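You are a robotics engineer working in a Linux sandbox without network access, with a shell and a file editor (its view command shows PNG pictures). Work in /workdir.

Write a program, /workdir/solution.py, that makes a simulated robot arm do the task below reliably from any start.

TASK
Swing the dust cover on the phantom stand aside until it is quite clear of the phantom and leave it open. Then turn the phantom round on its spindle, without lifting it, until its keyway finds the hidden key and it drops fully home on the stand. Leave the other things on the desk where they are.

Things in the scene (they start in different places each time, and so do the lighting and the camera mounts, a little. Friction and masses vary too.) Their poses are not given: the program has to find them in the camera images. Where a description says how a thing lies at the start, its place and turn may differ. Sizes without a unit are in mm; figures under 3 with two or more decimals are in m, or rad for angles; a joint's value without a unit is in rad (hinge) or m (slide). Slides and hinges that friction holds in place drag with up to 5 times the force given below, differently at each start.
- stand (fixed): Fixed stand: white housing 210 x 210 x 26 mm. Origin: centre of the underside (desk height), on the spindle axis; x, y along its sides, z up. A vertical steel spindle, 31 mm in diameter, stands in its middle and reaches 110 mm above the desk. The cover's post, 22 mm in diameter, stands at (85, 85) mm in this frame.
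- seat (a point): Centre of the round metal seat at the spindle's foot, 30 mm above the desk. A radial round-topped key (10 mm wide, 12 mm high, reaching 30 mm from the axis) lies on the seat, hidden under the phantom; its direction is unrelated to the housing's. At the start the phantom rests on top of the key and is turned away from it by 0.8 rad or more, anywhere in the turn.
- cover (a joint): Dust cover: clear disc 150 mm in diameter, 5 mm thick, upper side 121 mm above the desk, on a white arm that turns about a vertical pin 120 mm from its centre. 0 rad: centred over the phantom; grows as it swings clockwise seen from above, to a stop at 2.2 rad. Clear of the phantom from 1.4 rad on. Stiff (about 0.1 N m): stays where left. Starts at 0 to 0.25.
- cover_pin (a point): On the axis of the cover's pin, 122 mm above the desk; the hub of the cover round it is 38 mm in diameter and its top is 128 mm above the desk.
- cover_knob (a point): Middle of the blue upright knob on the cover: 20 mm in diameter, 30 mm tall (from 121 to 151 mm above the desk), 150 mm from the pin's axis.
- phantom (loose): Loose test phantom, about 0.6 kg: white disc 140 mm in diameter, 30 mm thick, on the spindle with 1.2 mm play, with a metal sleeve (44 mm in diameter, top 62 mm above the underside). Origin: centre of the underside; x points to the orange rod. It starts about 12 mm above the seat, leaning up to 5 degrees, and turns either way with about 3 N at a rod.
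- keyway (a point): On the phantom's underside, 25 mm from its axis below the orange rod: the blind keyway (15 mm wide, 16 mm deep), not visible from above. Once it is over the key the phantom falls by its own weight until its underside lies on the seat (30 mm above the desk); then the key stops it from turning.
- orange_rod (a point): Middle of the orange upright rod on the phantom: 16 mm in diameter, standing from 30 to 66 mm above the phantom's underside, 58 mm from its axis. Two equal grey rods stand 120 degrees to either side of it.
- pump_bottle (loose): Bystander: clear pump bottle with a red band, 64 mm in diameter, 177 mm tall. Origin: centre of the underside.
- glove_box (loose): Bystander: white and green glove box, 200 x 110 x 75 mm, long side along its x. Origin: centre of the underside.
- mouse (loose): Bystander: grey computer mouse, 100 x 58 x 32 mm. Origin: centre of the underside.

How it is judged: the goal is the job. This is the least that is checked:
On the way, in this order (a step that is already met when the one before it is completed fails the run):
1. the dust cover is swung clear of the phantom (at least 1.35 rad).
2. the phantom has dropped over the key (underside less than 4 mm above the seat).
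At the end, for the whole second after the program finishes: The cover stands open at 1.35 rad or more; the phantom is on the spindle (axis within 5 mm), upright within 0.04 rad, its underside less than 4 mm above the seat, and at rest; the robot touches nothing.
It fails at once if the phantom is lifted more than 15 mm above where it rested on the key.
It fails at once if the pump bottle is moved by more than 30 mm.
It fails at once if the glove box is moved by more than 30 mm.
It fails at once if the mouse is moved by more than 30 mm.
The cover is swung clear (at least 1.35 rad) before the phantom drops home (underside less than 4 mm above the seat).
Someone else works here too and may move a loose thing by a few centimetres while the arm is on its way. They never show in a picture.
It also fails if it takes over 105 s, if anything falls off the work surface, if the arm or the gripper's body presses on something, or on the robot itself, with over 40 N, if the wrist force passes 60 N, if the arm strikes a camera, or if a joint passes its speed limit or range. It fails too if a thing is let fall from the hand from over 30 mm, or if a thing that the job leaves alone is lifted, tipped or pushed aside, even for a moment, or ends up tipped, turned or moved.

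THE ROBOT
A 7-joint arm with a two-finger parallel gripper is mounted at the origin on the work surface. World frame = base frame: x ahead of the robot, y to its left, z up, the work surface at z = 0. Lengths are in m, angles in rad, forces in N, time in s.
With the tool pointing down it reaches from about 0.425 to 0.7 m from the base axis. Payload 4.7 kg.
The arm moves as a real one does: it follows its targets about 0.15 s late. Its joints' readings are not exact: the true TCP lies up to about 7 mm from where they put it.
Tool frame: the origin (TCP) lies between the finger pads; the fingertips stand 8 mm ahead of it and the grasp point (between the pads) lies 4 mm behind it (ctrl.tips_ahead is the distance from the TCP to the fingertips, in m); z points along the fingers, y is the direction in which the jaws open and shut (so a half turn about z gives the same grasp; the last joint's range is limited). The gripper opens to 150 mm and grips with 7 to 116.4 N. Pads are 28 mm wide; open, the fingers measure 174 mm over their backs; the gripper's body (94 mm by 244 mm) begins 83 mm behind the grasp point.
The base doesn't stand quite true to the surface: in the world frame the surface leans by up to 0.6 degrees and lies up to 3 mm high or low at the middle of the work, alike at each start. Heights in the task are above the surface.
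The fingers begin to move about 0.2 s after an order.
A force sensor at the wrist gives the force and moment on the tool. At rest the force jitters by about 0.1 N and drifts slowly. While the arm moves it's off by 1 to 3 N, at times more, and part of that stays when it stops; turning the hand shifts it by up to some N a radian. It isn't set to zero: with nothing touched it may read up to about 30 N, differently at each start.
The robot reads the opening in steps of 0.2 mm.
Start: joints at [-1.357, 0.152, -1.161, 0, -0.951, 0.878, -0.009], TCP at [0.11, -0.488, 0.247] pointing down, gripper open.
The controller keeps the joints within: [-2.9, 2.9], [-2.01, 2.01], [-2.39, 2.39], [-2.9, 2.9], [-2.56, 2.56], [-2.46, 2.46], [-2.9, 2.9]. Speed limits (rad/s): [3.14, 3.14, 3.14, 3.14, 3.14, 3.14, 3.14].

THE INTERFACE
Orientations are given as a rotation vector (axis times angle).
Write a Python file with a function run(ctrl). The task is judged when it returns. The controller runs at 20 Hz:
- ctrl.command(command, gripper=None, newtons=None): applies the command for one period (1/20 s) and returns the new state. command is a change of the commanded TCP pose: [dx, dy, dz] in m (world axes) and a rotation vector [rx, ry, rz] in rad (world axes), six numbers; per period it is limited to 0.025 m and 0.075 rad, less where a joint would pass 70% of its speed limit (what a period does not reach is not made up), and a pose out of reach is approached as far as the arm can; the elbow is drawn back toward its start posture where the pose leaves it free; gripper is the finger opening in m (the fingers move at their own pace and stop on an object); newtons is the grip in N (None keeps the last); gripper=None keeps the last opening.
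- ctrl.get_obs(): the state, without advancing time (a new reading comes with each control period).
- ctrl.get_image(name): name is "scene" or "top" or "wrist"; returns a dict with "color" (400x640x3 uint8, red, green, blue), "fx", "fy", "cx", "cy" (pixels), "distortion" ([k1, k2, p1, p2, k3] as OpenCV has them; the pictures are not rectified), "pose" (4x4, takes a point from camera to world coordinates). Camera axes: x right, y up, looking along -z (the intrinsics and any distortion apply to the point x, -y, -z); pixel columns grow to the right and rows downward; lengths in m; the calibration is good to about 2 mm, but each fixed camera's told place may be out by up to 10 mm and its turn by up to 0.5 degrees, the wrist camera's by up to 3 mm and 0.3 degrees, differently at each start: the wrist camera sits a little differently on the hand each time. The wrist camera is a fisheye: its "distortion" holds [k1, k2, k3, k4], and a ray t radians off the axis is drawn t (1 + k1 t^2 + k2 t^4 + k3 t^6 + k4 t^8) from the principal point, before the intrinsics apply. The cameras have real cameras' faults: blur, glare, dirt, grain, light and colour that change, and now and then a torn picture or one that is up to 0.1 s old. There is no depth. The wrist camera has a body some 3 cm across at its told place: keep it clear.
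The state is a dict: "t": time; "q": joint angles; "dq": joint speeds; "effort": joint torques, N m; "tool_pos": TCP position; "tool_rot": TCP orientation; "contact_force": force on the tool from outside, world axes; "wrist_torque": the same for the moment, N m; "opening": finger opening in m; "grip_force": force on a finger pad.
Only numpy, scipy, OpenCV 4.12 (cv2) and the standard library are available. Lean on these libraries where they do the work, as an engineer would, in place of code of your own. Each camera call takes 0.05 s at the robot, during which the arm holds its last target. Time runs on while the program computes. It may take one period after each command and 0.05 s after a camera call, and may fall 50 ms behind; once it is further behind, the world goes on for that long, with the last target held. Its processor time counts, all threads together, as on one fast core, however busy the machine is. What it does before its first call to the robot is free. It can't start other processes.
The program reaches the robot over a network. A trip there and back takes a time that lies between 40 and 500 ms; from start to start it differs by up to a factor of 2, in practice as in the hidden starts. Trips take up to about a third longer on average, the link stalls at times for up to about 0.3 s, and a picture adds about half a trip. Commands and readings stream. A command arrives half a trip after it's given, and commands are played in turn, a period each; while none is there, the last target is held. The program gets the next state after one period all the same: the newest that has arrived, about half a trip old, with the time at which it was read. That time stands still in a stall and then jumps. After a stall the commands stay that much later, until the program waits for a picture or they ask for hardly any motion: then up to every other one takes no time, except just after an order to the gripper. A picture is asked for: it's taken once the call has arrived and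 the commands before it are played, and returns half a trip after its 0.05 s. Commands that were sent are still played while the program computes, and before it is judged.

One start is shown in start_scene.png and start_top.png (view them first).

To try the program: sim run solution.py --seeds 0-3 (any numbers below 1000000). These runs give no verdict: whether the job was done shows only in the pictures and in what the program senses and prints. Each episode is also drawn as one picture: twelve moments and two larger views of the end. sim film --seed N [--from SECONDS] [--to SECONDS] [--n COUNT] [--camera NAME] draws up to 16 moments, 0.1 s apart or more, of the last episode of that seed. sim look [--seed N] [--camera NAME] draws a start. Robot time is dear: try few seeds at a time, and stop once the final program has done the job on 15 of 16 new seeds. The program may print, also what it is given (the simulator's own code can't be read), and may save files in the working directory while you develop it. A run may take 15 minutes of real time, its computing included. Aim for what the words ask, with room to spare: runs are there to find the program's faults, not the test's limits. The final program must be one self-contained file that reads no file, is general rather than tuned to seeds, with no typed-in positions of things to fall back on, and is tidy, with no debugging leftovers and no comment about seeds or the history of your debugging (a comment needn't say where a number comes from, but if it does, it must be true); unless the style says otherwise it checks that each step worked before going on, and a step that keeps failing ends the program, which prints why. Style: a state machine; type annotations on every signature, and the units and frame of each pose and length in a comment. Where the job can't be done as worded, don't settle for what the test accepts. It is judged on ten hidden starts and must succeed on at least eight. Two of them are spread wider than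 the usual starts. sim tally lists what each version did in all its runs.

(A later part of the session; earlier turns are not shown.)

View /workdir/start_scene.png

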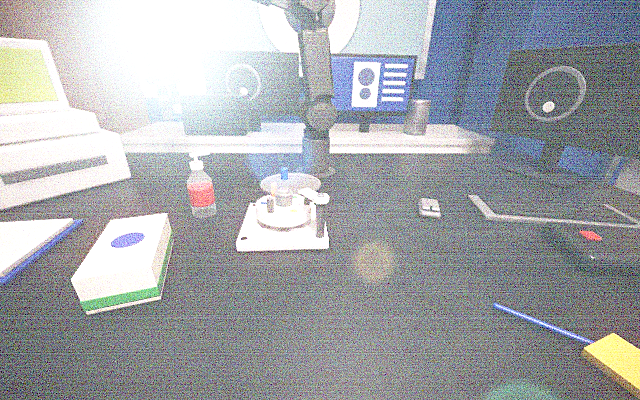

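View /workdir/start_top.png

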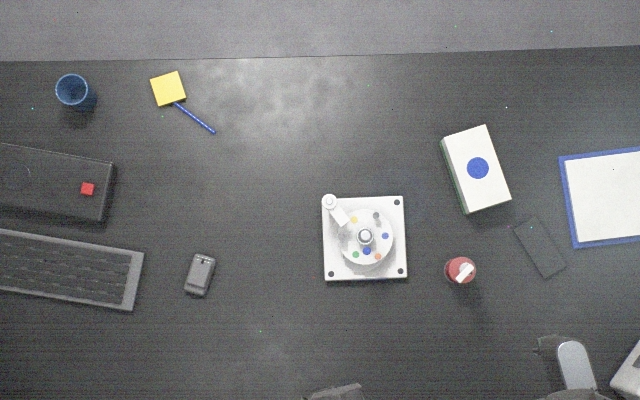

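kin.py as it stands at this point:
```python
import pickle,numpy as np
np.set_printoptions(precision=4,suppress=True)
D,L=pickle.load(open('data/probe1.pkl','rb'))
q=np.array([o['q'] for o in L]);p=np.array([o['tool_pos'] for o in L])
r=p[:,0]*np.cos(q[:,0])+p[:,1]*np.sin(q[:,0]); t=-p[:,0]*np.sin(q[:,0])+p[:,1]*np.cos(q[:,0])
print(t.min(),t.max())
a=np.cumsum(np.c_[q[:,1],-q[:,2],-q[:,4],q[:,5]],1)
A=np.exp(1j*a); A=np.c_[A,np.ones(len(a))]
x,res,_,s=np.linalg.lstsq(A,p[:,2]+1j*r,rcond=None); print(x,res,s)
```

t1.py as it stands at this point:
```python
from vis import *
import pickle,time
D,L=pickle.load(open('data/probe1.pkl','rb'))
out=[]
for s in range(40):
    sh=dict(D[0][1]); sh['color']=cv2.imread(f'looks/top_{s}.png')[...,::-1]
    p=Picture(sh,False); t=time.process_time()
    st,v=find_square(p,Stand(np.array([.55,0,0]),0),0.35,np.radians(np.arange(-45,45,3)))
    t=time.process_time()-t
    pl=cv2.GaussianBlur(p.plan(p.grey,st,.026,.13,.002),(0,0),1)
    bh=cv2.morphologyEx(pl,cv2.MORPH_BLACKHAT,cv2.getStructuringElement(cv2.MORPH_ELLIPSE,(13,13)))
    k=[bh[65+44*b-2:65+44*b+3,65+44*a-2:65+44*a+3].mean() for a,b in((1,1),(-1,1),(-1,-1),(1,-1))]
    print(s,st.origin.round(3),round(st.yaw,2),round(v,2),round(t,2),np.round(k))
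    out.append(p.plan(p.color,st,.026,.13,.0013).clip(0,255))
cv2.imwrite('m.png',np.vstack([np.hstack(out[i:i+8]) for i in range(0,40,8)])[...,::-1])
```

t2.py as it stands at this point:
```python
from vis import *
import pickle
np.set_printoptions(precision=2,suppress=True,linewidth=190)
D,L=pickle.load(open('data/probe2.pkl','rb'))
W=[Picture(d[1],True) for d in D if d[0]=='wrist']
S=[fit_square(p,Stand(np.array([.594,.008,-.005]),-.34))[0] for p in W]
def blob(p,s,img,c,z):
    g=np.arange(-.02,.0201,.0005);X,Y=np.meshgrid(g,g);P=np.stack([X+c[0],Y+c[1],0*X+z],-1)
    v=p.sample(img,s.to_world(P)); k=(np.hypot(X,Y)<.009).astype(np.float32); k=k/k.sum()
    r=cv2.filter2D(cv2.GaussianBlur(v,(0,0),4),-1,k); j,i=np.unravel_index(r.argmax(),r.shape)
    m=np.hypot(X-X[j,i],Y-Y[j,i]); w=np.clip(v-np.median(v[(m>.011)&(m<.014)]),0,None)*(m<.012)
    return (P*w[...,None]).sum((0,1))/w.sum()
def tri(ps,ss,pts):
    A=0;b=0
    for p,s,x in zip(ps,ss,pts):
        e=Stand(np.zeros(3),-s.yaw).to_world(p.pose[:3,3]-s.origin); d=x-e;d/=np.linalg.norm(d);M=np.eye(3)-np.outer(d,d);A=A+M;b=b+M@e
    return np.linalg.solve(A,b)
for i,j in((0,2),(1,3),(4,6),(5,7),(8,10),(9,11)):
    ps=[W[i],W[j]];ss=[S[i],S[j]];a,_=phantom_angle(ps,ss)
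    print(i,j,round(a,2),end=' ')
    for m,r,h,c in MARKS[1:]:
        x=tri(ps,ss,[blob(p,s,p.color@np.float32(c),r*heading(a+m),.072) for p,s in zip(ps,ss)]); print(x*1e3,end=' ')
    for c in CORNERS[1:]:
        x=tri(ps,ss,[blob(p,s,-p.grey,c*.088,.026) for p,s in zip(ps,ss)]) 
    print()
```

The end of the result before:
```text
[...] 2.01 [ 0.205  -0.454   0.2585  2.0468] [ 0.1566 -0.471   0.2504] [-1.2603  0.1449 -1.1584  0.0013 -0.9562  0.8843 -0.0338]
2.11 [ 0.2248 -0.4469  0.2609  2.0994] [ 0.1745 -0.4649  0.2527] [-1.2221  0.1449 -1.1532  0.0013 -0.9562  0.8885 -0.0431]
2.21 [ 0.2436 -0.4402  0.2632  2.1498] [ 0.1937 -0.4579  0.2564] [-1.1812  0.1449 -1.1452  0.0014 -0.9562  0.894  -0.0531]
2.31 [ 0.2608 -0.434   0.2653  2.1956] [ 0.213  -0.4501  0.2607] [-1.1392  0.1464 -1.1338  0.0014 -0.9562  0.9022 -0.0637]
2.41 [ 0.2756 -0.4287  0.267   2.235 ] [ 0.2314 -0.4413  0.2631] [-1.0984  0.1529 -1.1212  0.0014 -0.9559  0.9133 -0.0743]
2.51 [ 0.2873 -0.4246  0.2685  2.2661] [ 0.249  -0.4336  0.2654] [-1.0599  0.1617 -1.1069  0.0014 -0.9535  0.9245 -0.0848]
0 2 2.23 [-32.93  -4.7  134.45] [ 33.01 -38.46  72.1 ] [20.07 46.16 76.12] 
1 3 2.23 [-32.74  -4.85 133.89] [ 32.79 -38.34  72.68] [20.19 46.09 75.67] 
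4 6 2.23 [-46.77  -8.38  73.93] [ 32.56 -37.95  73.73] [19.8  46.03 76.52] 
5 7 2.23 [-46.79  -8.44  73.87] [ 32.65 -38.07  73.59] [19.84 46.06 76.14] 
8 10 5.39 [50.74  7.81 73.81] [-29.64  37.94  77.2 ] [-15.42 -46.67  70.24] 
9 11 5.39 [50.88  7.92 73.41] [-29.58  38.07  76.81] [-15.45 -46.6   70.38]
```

```bash
cd /workdir; cat > solution.py <<'E'
"""Swing the dust cover open, then turn the phantom until it drops over its key.

The top camera finds the stand roughly and the wrist camera measures it, the cover and the
phantom. The shut fingers push the cover's knob round its pin. The half-open jaws then straddle
a rod and push it round the spindle without gripping it, so that the phantom is free to fall.

Units are m, rad, N and s throughout. Frames:
  world    the robot's base frame, as the arm's readings give it;
  stand    origin at the centre of the housing's underside, z up, the post toward (+x, +y);
  phantom  origin at the centre of its underside, z up, x toward the orange rod;
  tool     origin at the TCP. The hand always points down; its yaw is the heading of its x axis.
An azimuth is an angle about the spindle in the stand frame, anticlockwise from x.
"""
from __future__ import annotations

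from collections import deque
from dataclasses import dataclass
from enum import Enum, auto
from typing import Any, Callable, Iterable

import cv2
import numpy as np
from scipy import ndimage
from scipy.optimize import least_squares
from scipy.spatial.transform import Rotation

Array = np.ndarray

# Stand and cover: m, stand frame.
HOUSING_HALF = 0.105
HOUSING_TOP = 0.026
SCREW_XY = 0.088  # dark screws in the corners that have no post
SEAT_Z = 0.030
KEY_HEIGHT = 0.012
PIN = np.array([0.085, 0.085, 0.0])
KNOB_RADIUS = 0.150  # from the pin
KNOB_Z = 0.140
COVER_SHUT = 1.25 * np.pi  # rad, stand frame: heading from pin to knob at cover angle 0

# Phantom: m and rad, phantom frame. Hues are weights on red, green and blue.
ROD_RADIUS = 0.058
ROD_TOP = 0.066
ROD_THICKNESS = 0.016
DOT_RADIUS = 0.050  # a coloured dot lies between each pair of rods
DOT_Z = 0.031
DOT_SIZE = 0.018
ORANGE = (1.0, 0.0, -1.0)
BLUE = (-0.6, -0.4, 1.0)
YELLOW = (0.6, 0.4, -1.0)
GREEN = (-0.6, 1.0, -0.4)
RED = (1.0, -0.6, -0.4)
DOTS = ((np.pi / 3, BLUE), (np.pi, YELLOW), (-np.pi / 3, GREEN))

# Pump bottle: m, heights above the desk.
BOTTLE_BAND_Z = 0.070
BOTTLE_RADIUS = 0.032
BOTTLE_MARGIN = 0.025  # kept between it and the gripper's body, seen from above

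# Robot.
PERIOD = 0.05  # s
BODY_HALF = np.array([0.047, 0.122])  # m, tool x and y
MAX_REACH = 0.74  # m from the base axis
WRIST_RANGE = 2.75  # rad either way that the last joint is used for
PEAK_SPEED = 0.32  # m/s
PEAK_YAW_RATE = 1.35  # rad/s
GRIP = 7.0  # N

# Fingertip positions: m, stand frame.
VIEW_BACK = 0.130  # toward -x, so that the camera's bracket does not hide the housing
VIEW_SIDE = 0.075  # half the stereo baseline, along y
VIEW_Z = 0.230
KNOB_HOVER_Z = 0.180
KNOB_PUSH_Z = 0.136
ROD_HOVER_Z = 0.135
ROD_PUSH_Z = 0.089  # reaches a dropped rod, yet the gripper's body stays above the bottle

# Opening the cover: rad about the pin.
COVER_RUN_UP = 0.27  # the fingers come down this far behind the knob
COVER_PUSH_END = 1.75  # of the fingers; the knob is about 0.14 ahead of them
COVER_PUSH_LEAST = 1.45
COVER_OPEN = 1.50  # least angle accepted
COVER_RATE = 0.40  # rad/s

# Turning the phantom.
JAW_GAP = 0.040  # m
ROD_SLACK = np.arcsin((JAW_GAP - ROD_THICKNESS) / 2 / ROD_RADIUS)  # rad that a pushed rod trails
TURN_RATE = 0.20  # rad/s
BLOCKED_FORCE = 8.0  # N on the pushing pad
HOME_GAP = 0.003  # m, most accepted between underside and seat
HOME_LEAN = 0.035  # rad, most accepted

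DESCENT_SPEED = 0.025  # m/s near things
BUMP_FORCE = 10.0  # N of sudden change at the wrist
ATTEMPTS = 3
DEADLINE = 96.0  # s; leaves time to lift the hand clear


class Failure(Exception):
    """A step cannot be completed; the message says why."""


def heading(angle: float | Array) -> Array:
    """Horizontal unit vectors (..., 3) at the given angles (rad) from x."""
    angle = np.asarray(angle, float)
    return np.stack([np.cos(angle), np.sin(angle), np.zeros_like(angle)], axis=-1)


def up(z: float) -> Array:
    """The vertical vector of length z (m)."""
    return np.array([0.0, 0.0, z])


def wrap(angle: float | Array) -> float | Array:
    """The same angle in [-pi, pi)."""
    return (angle + np.pi) % (2 * np.pi) - np.pi


def grid(half: float, step: float, z: float) -> Array:
    """A level square of points (rows along y, columns along x, 3) about (0, 0, z); all in m."""
    count = round(half / step)
    x, y = np.meshgrid(*[np.arange(-count, count + 1) * step] * 2)
    return np.stack([x, y, np.full_like(x, z)], axis=-1)


@dataclass(frozen=True)
class Frame:
    """An upright frame, such as the stand's."""

    origin: Array  # m, world
    yaw: float  # rad about world z

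    def to_world(self, points: Array) -> Array:
        """Points (..., 3) in m, from this frame to the world."""
        return self.origin + points @ Rotation.from_euler("z", self.yaw).as_matrix().T

    def to_local(self, points: Array) -> Array:
        """Points (..., 3) in m, from the world to this frame."""
        return (points - self.origin) @ Rotation.from_euler("z", self.yaw).as_matrix()

    def turned(self, angle: float) -> Frame:
        """This frame turned by angle (rad) about its z axis."""
        return Frame(self.origin, self.yaw + angle)


@dataclass(frozen=True)
class Phantom:
    """The phantom's measured pose, in the stand frame."""

    azimuth: float  # rad, of the orange rod
    gap: float  # m from the seat up to the centre of the underside
    lean: float  # rad from upright
    high_side: float  # rad, azimuth at which the rim is highest

    @property
    def home(self) -> bool:
        return self.gap < HOME_GAP and self.lean < HOME_LEAN


# --------------------------------------------------------------------------------------- vision


class Picture:
    """One camera picture with its camera model."""

    def __init__(self, shot: dict[str, Any], on_wrist: bool) -> None:
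        self.color = cv2.medianBlur(np.ascontiguousarray(shot["color"]), 3).astype(np.float32)
        self.grey = shot["color"].mean(axis=2, dtype=np.float32)
        self.on_wrist = on_wrist
        pose = np.asarray(shot["pose"], float)  # camera to world
        self.eye = pose[:3, 3]  # m, world
        self.axes = pose[:3, :3] * [1, -1, -1]  # OpenCV's camera axes, in the world
        self.matrix = np.array([[shot["fx"], 0, shot["cx"]], [0, shot["fy"], shot["cy"]], [0, 0, 1]])
        self.distortion = np.asarray(shot["distortion"], float)

    def project(self, points: Array) -> Array:
        """Pixels (..., 2) of points (..., 3) in m, world."""
        model = cv2.fisheye if self.on_wrist else cv2
        in_camera = (points.reshape(1, -1, 3) - self.eye) @ self.axes
        pixels, _ = model.projectPoints(in_camera, np.zeros(3), np.zeros(3), self.matrix, self.distortion)
        return pixels.reshape(*points.shape[:-1], 2)

    def sample(self, image: Array, points: Array) -> Array:
        """Values of a channel of this picture at points (rows, columns, 3) in m, world."""
        pixels = self.project(points).astype(np.float32)
        return cv2.remap(image, pixels, None, cv2.INTER_CUBIC, borderMode=cv2.BORDER_REPLICATE)

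    def hue(self, weights: tuple[float, float, float]) -> Array:
        """A channel that is large for one colour and near zero for any grey."""
        return self.color @ np.array(weights, np.float32)

    def at_height(self, points: Array, z: float) -> Array:
        """Points (m, world) slid along their lines of sight to the height z (m, world)."""
        return self.eye + (points - self.eye) * (z - self.eye[2]) / (points[..., 2:] - self.eye[2])

    def unhidden(self, points: Array) -> Array:
        """Whether points (m, world) miss the hand's body and bracket in a wrist picture."""
        column, row = np.moveaxis(self.project(points), -1, 0)
        return (row < 235) & ~((row > 162) & (column > 268) & (column < 376))


@dataclass(frozen=True)
class View:
    """A wrist picture, and the stand as it lies in that picture."""

    picture: Picture
    stand: Frame

    def sample(self, image: Array, points: Array) -> Array:
        """Values of a channel of the picture at points (rows, columns, 3) in m, stand frame."""
        return self.picture.sample(image, self.stand.to_world(points))


def find_housing(picture: Picture, guess: Frame, reach: float, turns: Array) -> tuple[Frame, float]:
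    """The best bright square within reach (m) and turns (rad) of a guess, and its score up to 1."""
    step = 0.0025  # m per pixel of the plan view
    plan = picture.sample(picture.grey, guess.to_world(grid(reach + 0.17, step, HOUSING_TOP)))
    plan = cv2.GaussianBlur(plan, (0, 0), 1.2)
    middle, half, span = len(plan) // 2, round(HOUSING_HALF / step), round(reach / step)
    low, side, ahead = middle - span, 2 * round(0.09 / step) + 1, 2 * span + 1
    best, best_score = guess, -np.inf
    for turn in turns:
        warp = cv2.getRotationMatrix2D((middle, middle), np.degrees(turn), 1)
        turned = cv2.warpAffine(plan, warp, plan.shape, borderMode=cv2.BORDER_REPLICATE)
        dx, dy = cv2.Sobel(turned, cv2.CV_32F, 1, 0), cv2.Sobel(turned, cv2.CV_32F, 0, 1)
        strength = cv2.magnitude(dx, dy) + 16
        rise_x, rise_y = cv2.blur(dx / strength, (1, side)), cv2.blur(dy / strength, (side, 1))
        sides = np.stack([edge[low + row:, low + column:][:ahead, :ahead] for edge, column, row in (
            (rise_x, -half, 0), (-rise_x, half, 0), (rise_y, 0, -half), (-rise_y, 0, half))])
        _, score, _, place = cv2.minMaxLoc((sides.mean(axis=0) + sides.min(axis=0)) / 2)
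        if score > best_score:
            origin = guess.turned(turn).to_world(np.append(np.subtract(place, span) * step, 0))
            best, best_score = Frame(origin, guess.yaw + turn), score
    return best, best_score


def orient_housing(picture: Picture, square: Frame) -> Frame:
    """Turn a square by quarter turns until (+x, +y) is the post's corner, which shows no screw."""
    patch = grid(0.014, 0.002, HOUSING_TOP) + [SCREW_XY, SCREW_XY, 0]
    darkness = []
    for quarter in range(4):
        corner = picture.sample(picture.grey, square.turned(quarter * np.pi / 2).to_world(patch))
        corner = cv2.GaussianBlur(corner, (0, 0), 1.5)
        darkness.append(np.percentile(corner, 75) - corner[4:-4, 4:-4].min())
    return square.turned(wrap(np.argmin(darkness) * np.pi / 2))


def fit_housing(picture: Picture, stand: Frame) -> Frame | None:
    """Refine the stand's place, height and yaw on the housing's edges; None if they do not fit."""
    for span in (0.012, 0.005):  # m searched to either side of each edge
        across, along = np.meshgrid(np.arange(-span, span, 0.00025), np.linspace(-0.095, 0.095, 39))
        strip = np.stack([HOUSING_HALF + across, along, np.full_like(along, HOUSING_TOP)], axis=-1)
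        found = []  # per side: edge points in m, world
        for quarter in range(4):
            points = stand.turned(quarter * np.pi / 2).to_world(strip)
            fall = -ndimage.gaussian_filter(picture.sample(picture.grey, points), (0.6, 4), (0, 1), mode="nearest")
            peak = fall.max(axis=1)
            edge = points[np.arange(len(points)), fall.argmax(axis=1)]
            found.append(edge[picture.unhidden(edge) & (peak > 0.4 * np.median(peak))])
        edges, sides = np.concatenate(found), np.repeat(np.arange(4), [len(side) for side in found])
        if len(edges) < 40:
            return None

        def misses(pose: Array) -> Array:
            """Distances (m) of the edge points from the square at pose (x, y, z, yaw; world)."""
            offsets = picture.at_height(edges, pose[2] + HOUSING_TOP) - pose[:3]
            return np.sum(offsets * heading(pose[3] + sides * np.pi / 2), axis=1) - HOUSING_HALF

        fit = least_squares(misses, np.append(stand.origin, stand.yaw), loss="cauchy", f_scale=0.0005)
        stand = Frame(fit.x[:3], fit.x[3])
    support = np.sort(np.bincount(sides[np.abs(fit.fun) < 0.001], minlength=4))
    return stand if support[1] >= 16 and support.sum() >= 85 else None


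def measure_cover(views: list[View]) -> float | None:
    """The cover's angle (rad): where on its arc every view shows the blue knob."""
    angles = np.arange(-0.1, 2.3, 0.01)
    arc = PIN + KNOB_RADIUS * heading(COVER_SHUT - angles) + up(KNOB_Z)
    blueness = []
    for view in views:
        blobs = cv2.morphologyEx(view.picture.hue(BLUE), cv2.MORPH_OPEN, np.ones((7, 7), np.uint8))
        values = view.sample(cv2.GaussianBlur(blobs, (0, 0), 3), arc[None])[0]
        blueness.append(values - np.median(values))
    in_all = np.min(blueness, axis=0)
    return float(angles[in_all.argmax()]) if in_all.max() > 8 else None


def find_azimuth(views: list[View]) -> float:
    """The azimuth (rad) at which the orange rod and the three dots best match the views."""
    azimuths = np.radians(np.arange(360))
    underside = SEAT_Z + KEY_HEIGHT / 2
    marks = [(0.0, ORANGE, ROD_RADIUS, ROD_TOP)] + [(at, hue, DOT_RADIUS, DOT_Z) for at, hue in DOTS]
    score = np.zeros(len(azimuths))
    for view in views:
        for at, hue, radius, z in marks:
            ring = radius * heading(azimuths + at) + up(underside + z)
            values = view.sample(cv2.GaussianBlur(view.picture.hue(hue), (0, 0), 2.5), ring[None])[0]
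            score += values - np.median(values)
    return float(azimuths[score.argmax()])


def find_dot(view: View, hue: tuple[float, float, float], near: Array) -> Array | None:
    """A point on the line of sight to the dot of this hue near a point (both m, stand frame)."""
    step = 0.0005  # m per pixel
    patch = grid(0.024, step, 0.0) + near
    values = view.sample(view.picture.hue(hue), patch)
    search = np.linalg.norm(patch - near, axis=-1) < 0.010
    smooth = cv2.GaussianBlur(values, (0, 0), DOT_SIZE / 4 / step)
    centre = patch[search][smooth[search].argmax()]
    for _ in range(2):
        distance = np.linalg.norm(patch - centre, axis=-1) / (DOT_SIZE / 2)
        around = values[(distance > 1.25) & (distance < 1.6)]
        contrast = np.median(values[distance < 0.6]) - np.median(around)
        if contrast < max(6.0, 3 * np.median(np.abs(around - np.median(around)))):
            return None
        weights = np.clip((values - np.median(around)) / contrast - 0.25, 0, 0.5) * (distance < 1.4)
        centre = np.average(patch.reshape(-1, 3), axis=0, weights=weights.ravel())
    return centre


def measure_phantom(views: list[View]) -> Phantom | None:
    """Fit the phantom's pose to its dots in the views; None if too few are seen or they disagree."""
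    azimuth = find_azimuth(views)
    model, eyes, sights = [], [], []  # m: dots in the phantom frame; cameras and points in the stand frame
    for view in views:
        for at, hue in DOTS:
            near = DOT_RADIUS * heading(azimuth + at) + up(SEAT_Z + KEY_HEIGHT / 2 + DOT_Z)
            sight = find_dot(view, hue, near)
            if sight is not None:
                model.append(DOT_RADIUS * heading(at) + up(DOT_Z))
                eyes.append(view.stand.to_local(view.picture.eye))
                sights.append(sight)
    if len(sights) < 4:
        return None
    rays = np.subtract(sights, eyes)
    rays /= np.linalg.norm(rays, axis=1, keepdims=True)

    def misses(pose: Array) -> Array:
        """Misses (m) of the dots from their rays, then a weak pull toward centred and upright.

        The pose is x, y, z (m), a lean about x and y and the azimuth (rad), in the stand frame.
        """
        turn = Rotation.from_rotvec([pose[3], pose[4], 0]) * Rotation.from_euler("z", pose[5])
        off_ray = np.cross(turn.apply(model) + pose[:3] - eyes, rays)
        return np.concatenate([off_ray.ravel(), 0.1 * pose[:2], 0.003 * pose[3:5]])

    fit = least_squares(misses, [0, 0, SEAT_Z + KEY_HEIGHT / 2, 0, 0, azimuth])
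    if np.abs(fit.fun).max() > 0.002:
        return None
    _, _, z, about_x, about_y, azimuth = fit.x
    return Phantom(azimuth, z - SEAT_Z, np.hypot(about_x, about_y), np.arctan2(about_x, -about_y))


def find_bottle(views: list[View]) -> Array | None:
    """The bottle's axis (m, stand frame) from its red band; None if it is not near the stand."""
    step = 0.004  # m per pixel
    plan = grid(0.30, step, BOTTLE_BAND_Z)
    redness = np.mean([view.sample(view.picture.hue(RED), plan) for view in views], axis=0)
    redness = cv2.GaussianBlur(redness - np.median(redness), (0, 0), 0.6 * BOTTLE_RADIUS / step)
    beside = np.abs(plan[..., :2]).max(axis=-1) > HOUSING_HALF
    if redness[beside].max() < 15:
        return None
    return plan[beside][redness[beside].argmax()] * [1, 1, 0]


# ------------------------------------------------------------------------------------------ arm


@dataclass(frozen=True)
class Pose:
    """A pose of the hand, pointing down."""

    tips: Array  # m, world: midway between the fingertips
    yaw: float  # rad, world; not wrapped: pi + the first joint - the last joint


class Arm:
    """Streams poses to the controller and keeps track of the target it holds."""

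    def __init__(self, ctrl: Any) -> None:
        self.ctrl = ctrl
        self.state = ctrl.get_obs()
        self.target = self.pose
        self.forces = deque([self.state["contact_force"]], maxlen=round(1.5 / PERIOD))  # N, world

    @property
    def pose(self) -> Pose:
        """The hand's pose at the newest reading."""
        x_axis = Rotation.from_rotvec(self.state["tool_rot"]).apply([1, 0, 0])
        rough = np.pi + self.state["q"][0] - self.state["q"][6]
        yaw = rough + wrap(np.arctan2(x_axis[1], x_axis[0]) - rough)
        return Pose(np.asarray(self.state["tool_pos"]) - up(self.ctrl.tips_ahead), yaw)

    def bumped(self) -> bool:
        """Whether the wrist force jumped; its zero drifts, so only the recent past is compared."""
        change = np.asarray(self.state["contact_force"]) - np.median(self.forces, axis=0)
        return bool(np.linalg.norm(change) > BUMP_FORCE)

    def blocked(self) -> bool:
        """Whether the one pad that pushes (grip_force averages two) meets something firm."""
        return 2 * self.state["grip_force"] > BLOCKED_FORCE or self.bumped()

    def step(self, pose: Pose, opening: float | None = None) -> None:
        """Command a nearby pose, and optionally a finger opening (m), for one period."""
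        change = np.append(pose.tips - self.target.tips, [0, 0, pose.yaw - self.target.yaw])
        self.state = self.ctrl.command(change, gripper=opening, newtons=None if opening is None else GRIP)
        self.target = pose
        self.forces.append(self.state["contact_force"])

    def set_jaws(self, opening: float) -> None:
        """Order a finger opening (m); the fingers move while later commands run."""
        self.step(self.target, opening)

    def follow(self, poses: Iterable[Pose], stop: Callable[[], bool] | None = None) -> bool:
        """Command one pose per period; False if stop() cut the path short."""
        for pose in poses:
            self.step(pose)
            if stop is not None and stop():
                return False
        return True

    def hold(self, seconds: float, stop: Callable[[], bool] | None = None) -> bool:
        """Keep the target; False if stop() cut the wait short."""
        return self.follow([self.target] * round(seconds / PERIOD), stop)

    def move(self, goal: Pose, speed: float = PEAK_SPEED, stop: Callable[[], bool] | None = None) -> bool:
        """Go in a straight line, easing in and out, at no more than speed (m/s)."""
        start = self.target
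        shift, turn = goal.tips - start.tips, goal.yaw - start.yaw
        cruise = max(np.linalg.norm(shift) / speed, abs(turn) / PEAK_YAW_RATE)
        shares = eased(cruise)
        return self.follow((Pose(start.tips + s * shift, start.yaw + s * turn) for s in shares), stop)

    def settle(self, stop: Callable[[], bool] | None = None) -> bool:
        """Wait until the delayed readings show the arm at rest on its target; False if stop() fired."""
        for _ in range(round(1.5 / PERIOD)):
            if not self.hold(PERIOD, stop):
                return False
            near = np.linalg.norm(self.pose.tips - self.target.tips) < 0.003
            if near and np.abs(self.state["dq"]).max() < 0.03:
                break
        return True

    def lower(self, goal: Pose) -> bool:
        """Come down slowly to a pose; on touching something, go back up and return False."""
        start = self.target
        self.settle()
        self.forces = deque([self.state["contact_force"]], maxlen=self.forces.maxlen)
        if self.move(goal, DESCENT_SPEED, self.bumped) and self.settle(self.bumped):
            return True
        self.move(start)
        return False

    def rise(self, z: float) -> None:
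        """Go straight up until the fingertips are at least at height z (m, world)."""
        if z > self.target.tips[2]:
            self.move(Pose(np.append(self.target.tips[:2], z), self.target.yaw), PEAK_SPEED / 2)

    def look(self, camera: str) -> Picture:
        """Take a picture; the arm must be at rest and touch nothing."""
        picture = Picture(self.ctrl.get_image(camera), camera == "wrist")
        self.state = self.ctrl.get_obs()
        return picture

    def adopt_reading(self) -> None:
        """At rest, take the reading for the target if the controller's has drifted from ours."""
        pose = self.pose
        if np.linalg.norm(pose.tips - self.target.tips) > 0.004 or abs(pose.yaw - self.target.yaw) > 0.03:
            self.target = pose


def eased(cruise: float, ramp: float = 0.4) -> Array:
    """Share of a path done after each period: cruise (s) at full speed, plus one ramp (s)."""
    speeds = np.convolve(np.ones(max(1, int(np.ceil(cruise / PERIOD)))), np.hanning(round(ramp / PERIOD) + 3)[1:-1])
    return np.cumsum(speeds) / speeds.sum()


# ------------------------------------------------------------------------------------- planning


def knob_pose(stand: Frame, angle: float, z: float) -> Pose:
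    """The hand on the knob's arc at a cover angle (rad), tips at z (m, stand frame)."""
    outward = COVER_SHUT - angle
    return Pose(stand.to_world(PIN + KNOB_RADIUS * heading(outward) + up(z)), stand.yaw + outward)


@dataclass(frozen=True)
class Stroke:
    """One push of one rod, with the jaws opening along the rods' circle."""

    stand: Frame
    azimuth: float  # rad, where the rod starts
    yaw: float  # rad, world: the hand's yaw there
    direction: int  # +1 anticlockwise, -1 clockwise

    def pose(self, travel: float, z: float = ROD_PUSH_Z) -> Pose:
        """The hand after travel (rad) along the stroke, tips at z (m, stand frame)."""
        turn = self.direction * travel
        return Pose(self.stand.to_world(ROD_RADIUS * heading(self.azimuth + turn) + up(z)), self.yaw + turn)

    def room(self, bottle: Array | None) -> float:
        """Travel (rad) possible before the last joint runs out or the body nears the bottle (m, stand frame)."""
        travels = np.arange(0, 2 * np.pi, 0.02)
        azimuths = self.azimuth + self.direction * travels
        tips = ROD_RADIUS * heading(azimuths)
        x, y, _ = self.stand.to_world(tips).T
        free = np.abs(np.pi + np.arctan2(y, x) - self.yaw - self.direction * travels) < WRIST_RANGE
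        if bottle is not None:
            axes = np.stack([heading(azimuths), heading(azimuths + np.pi / 2)], axis=1)
            outside = np.maximum(np.abs(np.einsum("nij,nj->ni", axes, bottle - tips)) - BODY_HALF, 0)
            clear = np.linalg.norm(outside, axis=1) > BOTTLE_RADIUS + BOTTLE_MARGIN
            # The side away from the bottle is always allowed, so that some rod can be pushed on.
            far_side = np.abs(wrap(azimuths - np.arctan2(-bottle[1], -bottle[0]))) < np.pi / 3 + 0.3
            free &= clear | far_side
        return float(travels[-1] if free.all() else travels[free.argmin()])


def plan_stroke(stand: Frame, azimuth: float, direction: int, wanted: float, yaw: float,
                bottle: Array | None) -> Stroke:
    """Choose a rod and hand yaw with room for the wanted travel, then least turn from yaw (all rad)."""
    strokes = []
    for rod in azimuth + np.arange(3) * 2 * np.pi / 3:
        for half_turns in range(-1, 3):
            strokes.append(Stroke(stand, rod, (stand.yaw + rod) % np.pi + half_turns * np.pi, direction))
    return max(strokes, key=lambda s: min(s.room(bottle), wanted) - 0.02 * abs(s.yaw - yaw))


# -------------------------------------------------------------------------------- state machine


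class State(Enum):
    FIND_STAND = auto()
    APPROACH = auto()
    OPEN_COVER = auto()
    INSPECT = auto()
    TURN_PHANTOM = auto()
    DONE = auto()


class Job:
    """The task as a state machine: each handler acts, checks its result and names the next state."""

    def __init__(self, ctrl: Any) -> None:
        self.arm = Arm(ctrl)
        self.stand: Frame | None = None
        self.bottle: Array | None = None  # m, stand frame
        self.cover = 0.0  # rad; the least it can be until it is measured
        self.azimuth = 0.0  # rad, of the orange rod
        self.direction = 1  # of turning: +1 anticlockwise
        self.expected = 0.0  # rad still to turn, going by the phantom's lean
        self.turned = 0.0  # rad since the last inspection
        self.last_block: float | None = None  # rad, the orange rod's azimuth
        self.setbacks: dict[str, int] = {}

    def run(self) -> None:
        handlers = {
            State.FIND_STAND: self.find_stand,
            State.APPROACH: self.approach,
            State.OPEN_COVER: self.open_cover,
            State.INSPECT: self.inspect,
            State.TURN_PHANTOM: self.turn_phantom,
        }
        state = State.FIND_STAND
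        try:
            while state is not State.DONE:
                if self.late():
                    raise Failure("out of time")
                state = handlers[state]()
            print("Done: the cover is open and the phantom is home.")
        except Failure as failure:
            print(f"Stopped in {state.name}: {failure}.")

    def late(self) -> bool:
        return self.arm.state["t"] > DEADLINE

    def setback(self, reason: str) -> None:
        """Report a step that did not work, and give up once that has happened too often."""
        self.setbacks[reason] = self.setbacks.get(reason, 0) + 1
        if self.setbacks[reason] > ATTEMPTS:
            raise Failure(reason)
        print(f"Trying again: {reason}.")

    def view(self, side: float) -> View:
        """Look at the stand from one side (+1 or -1, along its y axis)."""
        spot = self.stand.to_world(np.array([-VIEW_BACK, side * VIEW_SIDE, VIEW_Z]))
        self.arm.move(Pose(spot, self.stand.yaw + np.pi))
        self.arm.hold(0.5)
        while True:
            picture = self.arm.look("wrist")
            rough, _ = find_housing(picture, self.stand, 0.05, np.radians(np.arange(-8, 9, 2)))
            stand = fit_housing(picture, rough)
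            if stand is not None:
                self.arm.adopt_reading()
                return View(picture, stand)
            self.setback("the wrist camera does not show the housing's edges")

    def find_stand(self) -> State:
        """Search the arm's workspace in the top picture."""
        workspace = Frame(np.array([0.55, 0.0, 0.0]), 0.0)  # its middle, m, world
        picture = self.arm.look("top")
        square, score = find_housing(picture, workspace, 0.30, np.radians(np.arange(-45, 45, 3)))
        if score < 0.5:
            self.setback("the top camera does not show the stand")
            return State.FIND_STAND
        self.stand = orient_housing(picture, square)
        return State.APPROACH

    def approach(self) -> State:
        """Swing over to the stand, above everything on the desk, and measure it."""
        start = self.arm.target
        self.arm.set_jaws(0.0)
        bearing = np.arctan2(start.tips[1], start.tips[0]) + np.arctan2(self.stand.origin[1], self.stand.origin[0])
        midway = np.hypot(*start.tips[:2]) * heading(bearing / 2) + up(VIEW_Z + 0.03)
        self.arm.move(Pose(midway, (start.yaw + self.stand.yaw + np.pi) / 2))
        self.stand = self.view(-1).stand
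        return State.OPEN_COVER

    def open_cover(self) -> State:
        """Push the knob round the pin with the back of the shut fingers."""
        arm, stand = self.arm, self.stand
        start, end = self.cover - COVER_RUN_UP, COVER_PUSH_END
        while end > COVER_PUSH_LEAST and np.hypot(*knob_pose(stand, end, 0).tips[:2]) > MAX_REACH:
            end -= 0.02
        arm.set_jaws(0.0)
        arm.move(knob_pose(stand, start, KNOB_HOVER_Z))
        arm.move(knob_pose(stand, start, KNOB_HOVER_Z - 0.018))
        if arm.lower(knob_pose(stand, start, KNOB_PUSH_Z)):
            angles = start + (end - start) * eased((end - start) / COVER_RATE)
            arm.follow((knob_pose(stand, angle, KNOB_PUSH_Z) for angle in angles), arm.bumped)
            arm.hold(0.3, arm.bumped)
            reached = COVER_SHUT + stand.yaw - arm.target.yaw
            arm.move(knob_pose(stand, reached - 0.1, KNOB_PUSH_Z + 0.003))
        else:
            self.setback("the fingers touch something on their way down to the knob")
        arm.rise(stand.origin[2] + KNOB_HOVER_Z + 0.02)
        return State.INSPECT

    def inspect(self) -> State:
        """Measure cover, phantom and bottle from two sides, and decide what is left to do."""
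        near_side = 1 if self.stand.to_local(self.arm.target.tips)[1] > 0 else -1
        views = [self.view(near_side), self.view(-near_side)]
        self.stand = Frame(np.mean([v.stand.origin for v in views], axis=0), np.mean([v.stand.yaw for v in views]))
        cover = measure_cover(views)
        if cover is None:
            self.setback("the cover's knob is not seen")
            return State.INSPECT
        self.cover = cover
        if cover < COVER_OPEN:
            self.setback("the cover is not open far enough")
            return State.OPEN_COVER
        phantom = measure_phantom(views)
        if phantom is None:
            self.setback("the phantom's dots are not seen")
            return State.INSPECT
        print(f"Cover at {cover:.2f} rad; phantom {1000 * phantom.gap:.1f} mm above the seat, "
              f"leaning {phantom.lean:.3f} rad.")
        if phantom.home:
            return State.DONE
        if self.turned:
            self.setback("the phantom is not home after turning")
        self.bottle = find_bottle(views)
        self.azimuth = phantom.azimuth
        if self.turned:
            self.direction = -self.direction
            self.expected = 1.0
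        else:
            # The key props up one side of the phantom, so it lies under the high side.
            to_key = wrap(phantom.high_side - phantom.azimuth)
            self.direction, self.expected = (1 if to_key > 0 else -1), abs(to_key)
        self.turned = 0.0
        return State.TURN_PHANTOM

    def turn_phantom(self) -> State:
        """Push one rod round until the key stops it or the hand runs out of room."""
        arm = self.arm
        wanted = max(self.expected - self.turned, 1.0) + 1.2
        stroke = plan_stroke(self.stand, self.azimuth, self.direction, wanted, arm.target.yaw, self.bottle)
        length = stroke.room(self.bottle)
        arm.set_jaws(JAW_GAP)
        if arm.target.tips[2] > self.stand.origin[2] + KNOB_HOVER_Z:
            arm.move(stroke.pose(0, KNOB_HOVER_Z))
        arm.move(stroke.pose(0, ROD_HOVER_Z))
        arm.move(stroke.pose(0, ROD_HOVER_Z - 0.015))
        if not arm.lower(stroke.pose(0)):
            self.setback("the fingers touch something on their way down to a rod")
            arm.rise(self.stand.origin[2] + KNOB_HOVER_Z)
            return State.INSPECT
        path = (stroke.pose(travel) for travel in length * eased(length / TURN_RATE))
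        free = arm.follow(path, lambda: arm.blocked() or self.late()) and arm.settle(arm.blocked)
        rod_travel = max(self.direction * (arm.pose.yaw - stroke.yaw) - ROD_SLACK, 0.0)
        arm.move(stroke.pose(rod_travel), 0.05)
        arm.rise(self.stand.origin[2] + ROD_HOVER_Z)
        self.azimuth += self.direction * rod_travel
        self.turned += max(rod_travel, 0.01)
        if free and self.turned < 2 * np.pi:
            return State.TURN_PHANTOM
        arm.rise(self.stand.origin[2] + KNOB_HOVER_Z)
        return State.INSPECT


def run(ctrl: Any) -> None:
    """Do the task with the given robot controller."""
    Job(ctrl).run()
E
cat > t3.py <<'E'
from solution import *
import pickle,time
np.set_printoptions(precision=3,suppress=True,linewidth=190)
D,L=pickle.load(open('data/probe1.pkl','rb'))
for s in range(40):
    sh=dict(D[0][1]); sh['color']=cv2.imread(f'looks/top_{s}.png')[...,::-1]
    p=Picture(sh,False); sq,v=find_housing(p,Frame(np.array([.55,0,0]),0),.3,np.radians(np.arange(-45,45,3)))
    print(s,round(v,2),round(orient_housing(p,sq).yaw,2),end=' | ')
D,L=pickle.load(open('data/probe2.pkl','rb'))
W=[Picture(d[1],True) for d in D if d[0]=='wrist']
t=time.process_time()
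V=[View(p,fit_housing(p,find_housing(p,Frame(np.array([.58,.02,0]),-.3),.05,np.radians(np.arange(-8,9,2)))[0])) for p in W]
print((time.process_time()-t)/12)
for i,j in((0,2),(1,3),(4,6),(5,7),(8,10),(9,11)):
    v=[V[i],V[j]];t=time.process_time();print(v[0].stand,measure_cover(v),measure_phantom(v),find_bottle(v),time.process_time()-t)
E
python3 t3.py
cat > mkdev.sh <<'E'
#!/bin/bash
# dev.py = solution.py + recorder
{ sed 's/^def run(ctrl: Any)/def run_job(ctrl: Any)/' solution.py; cat <<'X'

import pickle, time, os
class Rec:
    def __init__(s,c): s.c=c; s.tips_ahead=c.tips_ahead; s.L=[]; s.D=[]; s.sum=np.zeros(6)
    def get_obs(s): return s.c.get_obs()
    def command(s,cmd,gripper=None,newtons=None):
        o=s.c.command(cmd,gripper=gripper,newtons=newtons); s.sum=s.sum+cmd; s.L.append(dict(o,cmd=s.sum)); return o
    def get_image(s,n):
        im=s.c.get_image(n); s.D.append((n,im,s.c.get_obs())); return im
def run(ctrl):
    r=Rec(ctrl); E=[]
    for n in ('find_stand','approach','open_cover','inspect','turn_phantom'):
        def w(self,f=getattr(Job,n),n=n):
            t=self.arm.state['t']; x=f(self); E.append((n,t,self.arm.state['t'],self.stand))
            print(f"  [{n} {t:.1f}-{self.arm.state['t']:.1f}]", *( [np.round(self.stand.origin,3),round(self.stand.yaw,2)] if n=='approach' else [f'az {self.azimuth:.2f} dir {self.direction} exp {self.expected:.2f} turned {self.turned:.2f}',self.bottle] if n in('inspect','turn_phantom') else [])); return x
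        setattr(Job,n,w)
    try: run_job(r)
    finally:
        k=f'{r.L[0]["contact_force"][0]:.0f}_{int(time.time()*10)%10**7}' if r.L else 'x'
        fn=f'data/run_{int(time.time()*10)%10**7}.pkl'; print('log',fn)
        pickle.dump((r.D,r.L,[(a,b,c,d and (d.origin,d.yaw)) for a,b,c,d in E]),open(fn,'wb'))
X
} > dev.py
E
chmod +x mkdev.sh; ./mkdev.sh
```

```text
0 0.91 -0.31 | 1 0.91 0.37 | 2 0.86 -0.31 | 3 0.87 0.1 | 4 0.9 -0.26 | 5 0.9 -0.1 | 6 0.91 -0.1 | 7 0.92 -0.21 | 8 0.9 0.21 | 9 0.9 0.21 | 10 0.89 -0.21 | 11 0.84 -0.31 | 12 0.92 -0.21 | 13 0.91 -0.16 | 14 0.91 0.26 | 15 0.9 -0.31 | 16 0.89 -0.1 | 17 0.91 -0.05 | 18 0.88 -0.31 | 19 0.92 -0.31 | 20 0.91 0.0 | 21 0.91 -0.26 | 22 0.88 0.1 | 23 0.89 -0.31 | 24 0.9 0.0 | 25 0.85 -0.05 | 26 0.9 0.1 | 27 0.85 -0.16 | 28 0.91 -0.31 | 29 0.89 -0.1 | 30 0.9 0.1 | 31 0.88 0.0 | 32 0.83 -0.1 | 33 0.9 -0.16 | 34 0.9 0.1 | 35 0.9 0.37 | 36 0.88 -0.05 | 37 0.87 0.16 | 38 0.89 0.1 | 39 0.88 -0.1 | 0.016601511833333433
Frame(origin=array([ 0.594,  0.008, -0.005]), yaw=np.float64(-0.3407757886172757)) 0.12999999999999987 Phantom(azimuth=np.float64(2.254699909327422), gap=np.float64(0.012330020702189075), lean=np.float64(0.07425674653179876), high_side=np.float64(2.2112368840475662)) None 0.03912419500000297
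Frame(origin=array([ 0.594,  0.008, -0.004]), yaw=np.float64(-0.34041239713869453)) 0.13999999999999987 Phantom(azimuth=np.float64(2.2545678447704094), gap=np.float64(0.012076842332827908), lean=np.float64(0.07101365745505527), high_side=np.float64(2.111852904132533)) None 0.03815669400000132
Frame(origin=array([ 0.594,  0.008, -0.005]), yaw=np.float64(-0.3371990543405764)) 1.869999999999999 Phantom(azimuth=np.float64(2.2556618898482355), gap=np.float64(0.012660904887940777), lean=np.float64(0.07042251006508034), high_side=np.float64(2.0038291633253906)) None 0.039295625999997696
Frame(origin=array([ 0.594,  0.008, -0.005]), yaw=np.float64(-0.33708909900102)) 1.869999999999999 Phantom(azimuth=np.float64(2.25542902348025), gap=np.float64(0.01239582694918294), lean=np.float64(0.0637123122480244), high_side=np.float64(1.9912675856435456)) None 0.0410911669999976
Frame(origin=array([ 0.594,  0.008, -0.005]), yaw=np.float64(-0.3370988655183741)) 1.869999999999999 Phantom(azimuth=np.float64(5.401696578401666), gap=np.float64(0.012033305591296423), lean=np.float64(0.08162849288294846), high_side=np.float64(1.8668458574122213)) None 0.03889022599999947
Frame(origin=array([ 0.594,  0.008, -0.005]), yaw=np.float64(-0.3363977785799545)) 1.869999999999999 Phantom(azimuth=np.float64(5.401266531972255), gap=np.float64(0.011920659635298314), lean=np.float64(0.07845150658982152), high_side=np.float64(1.8996282861961307)) None 0.037786513000000355
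```

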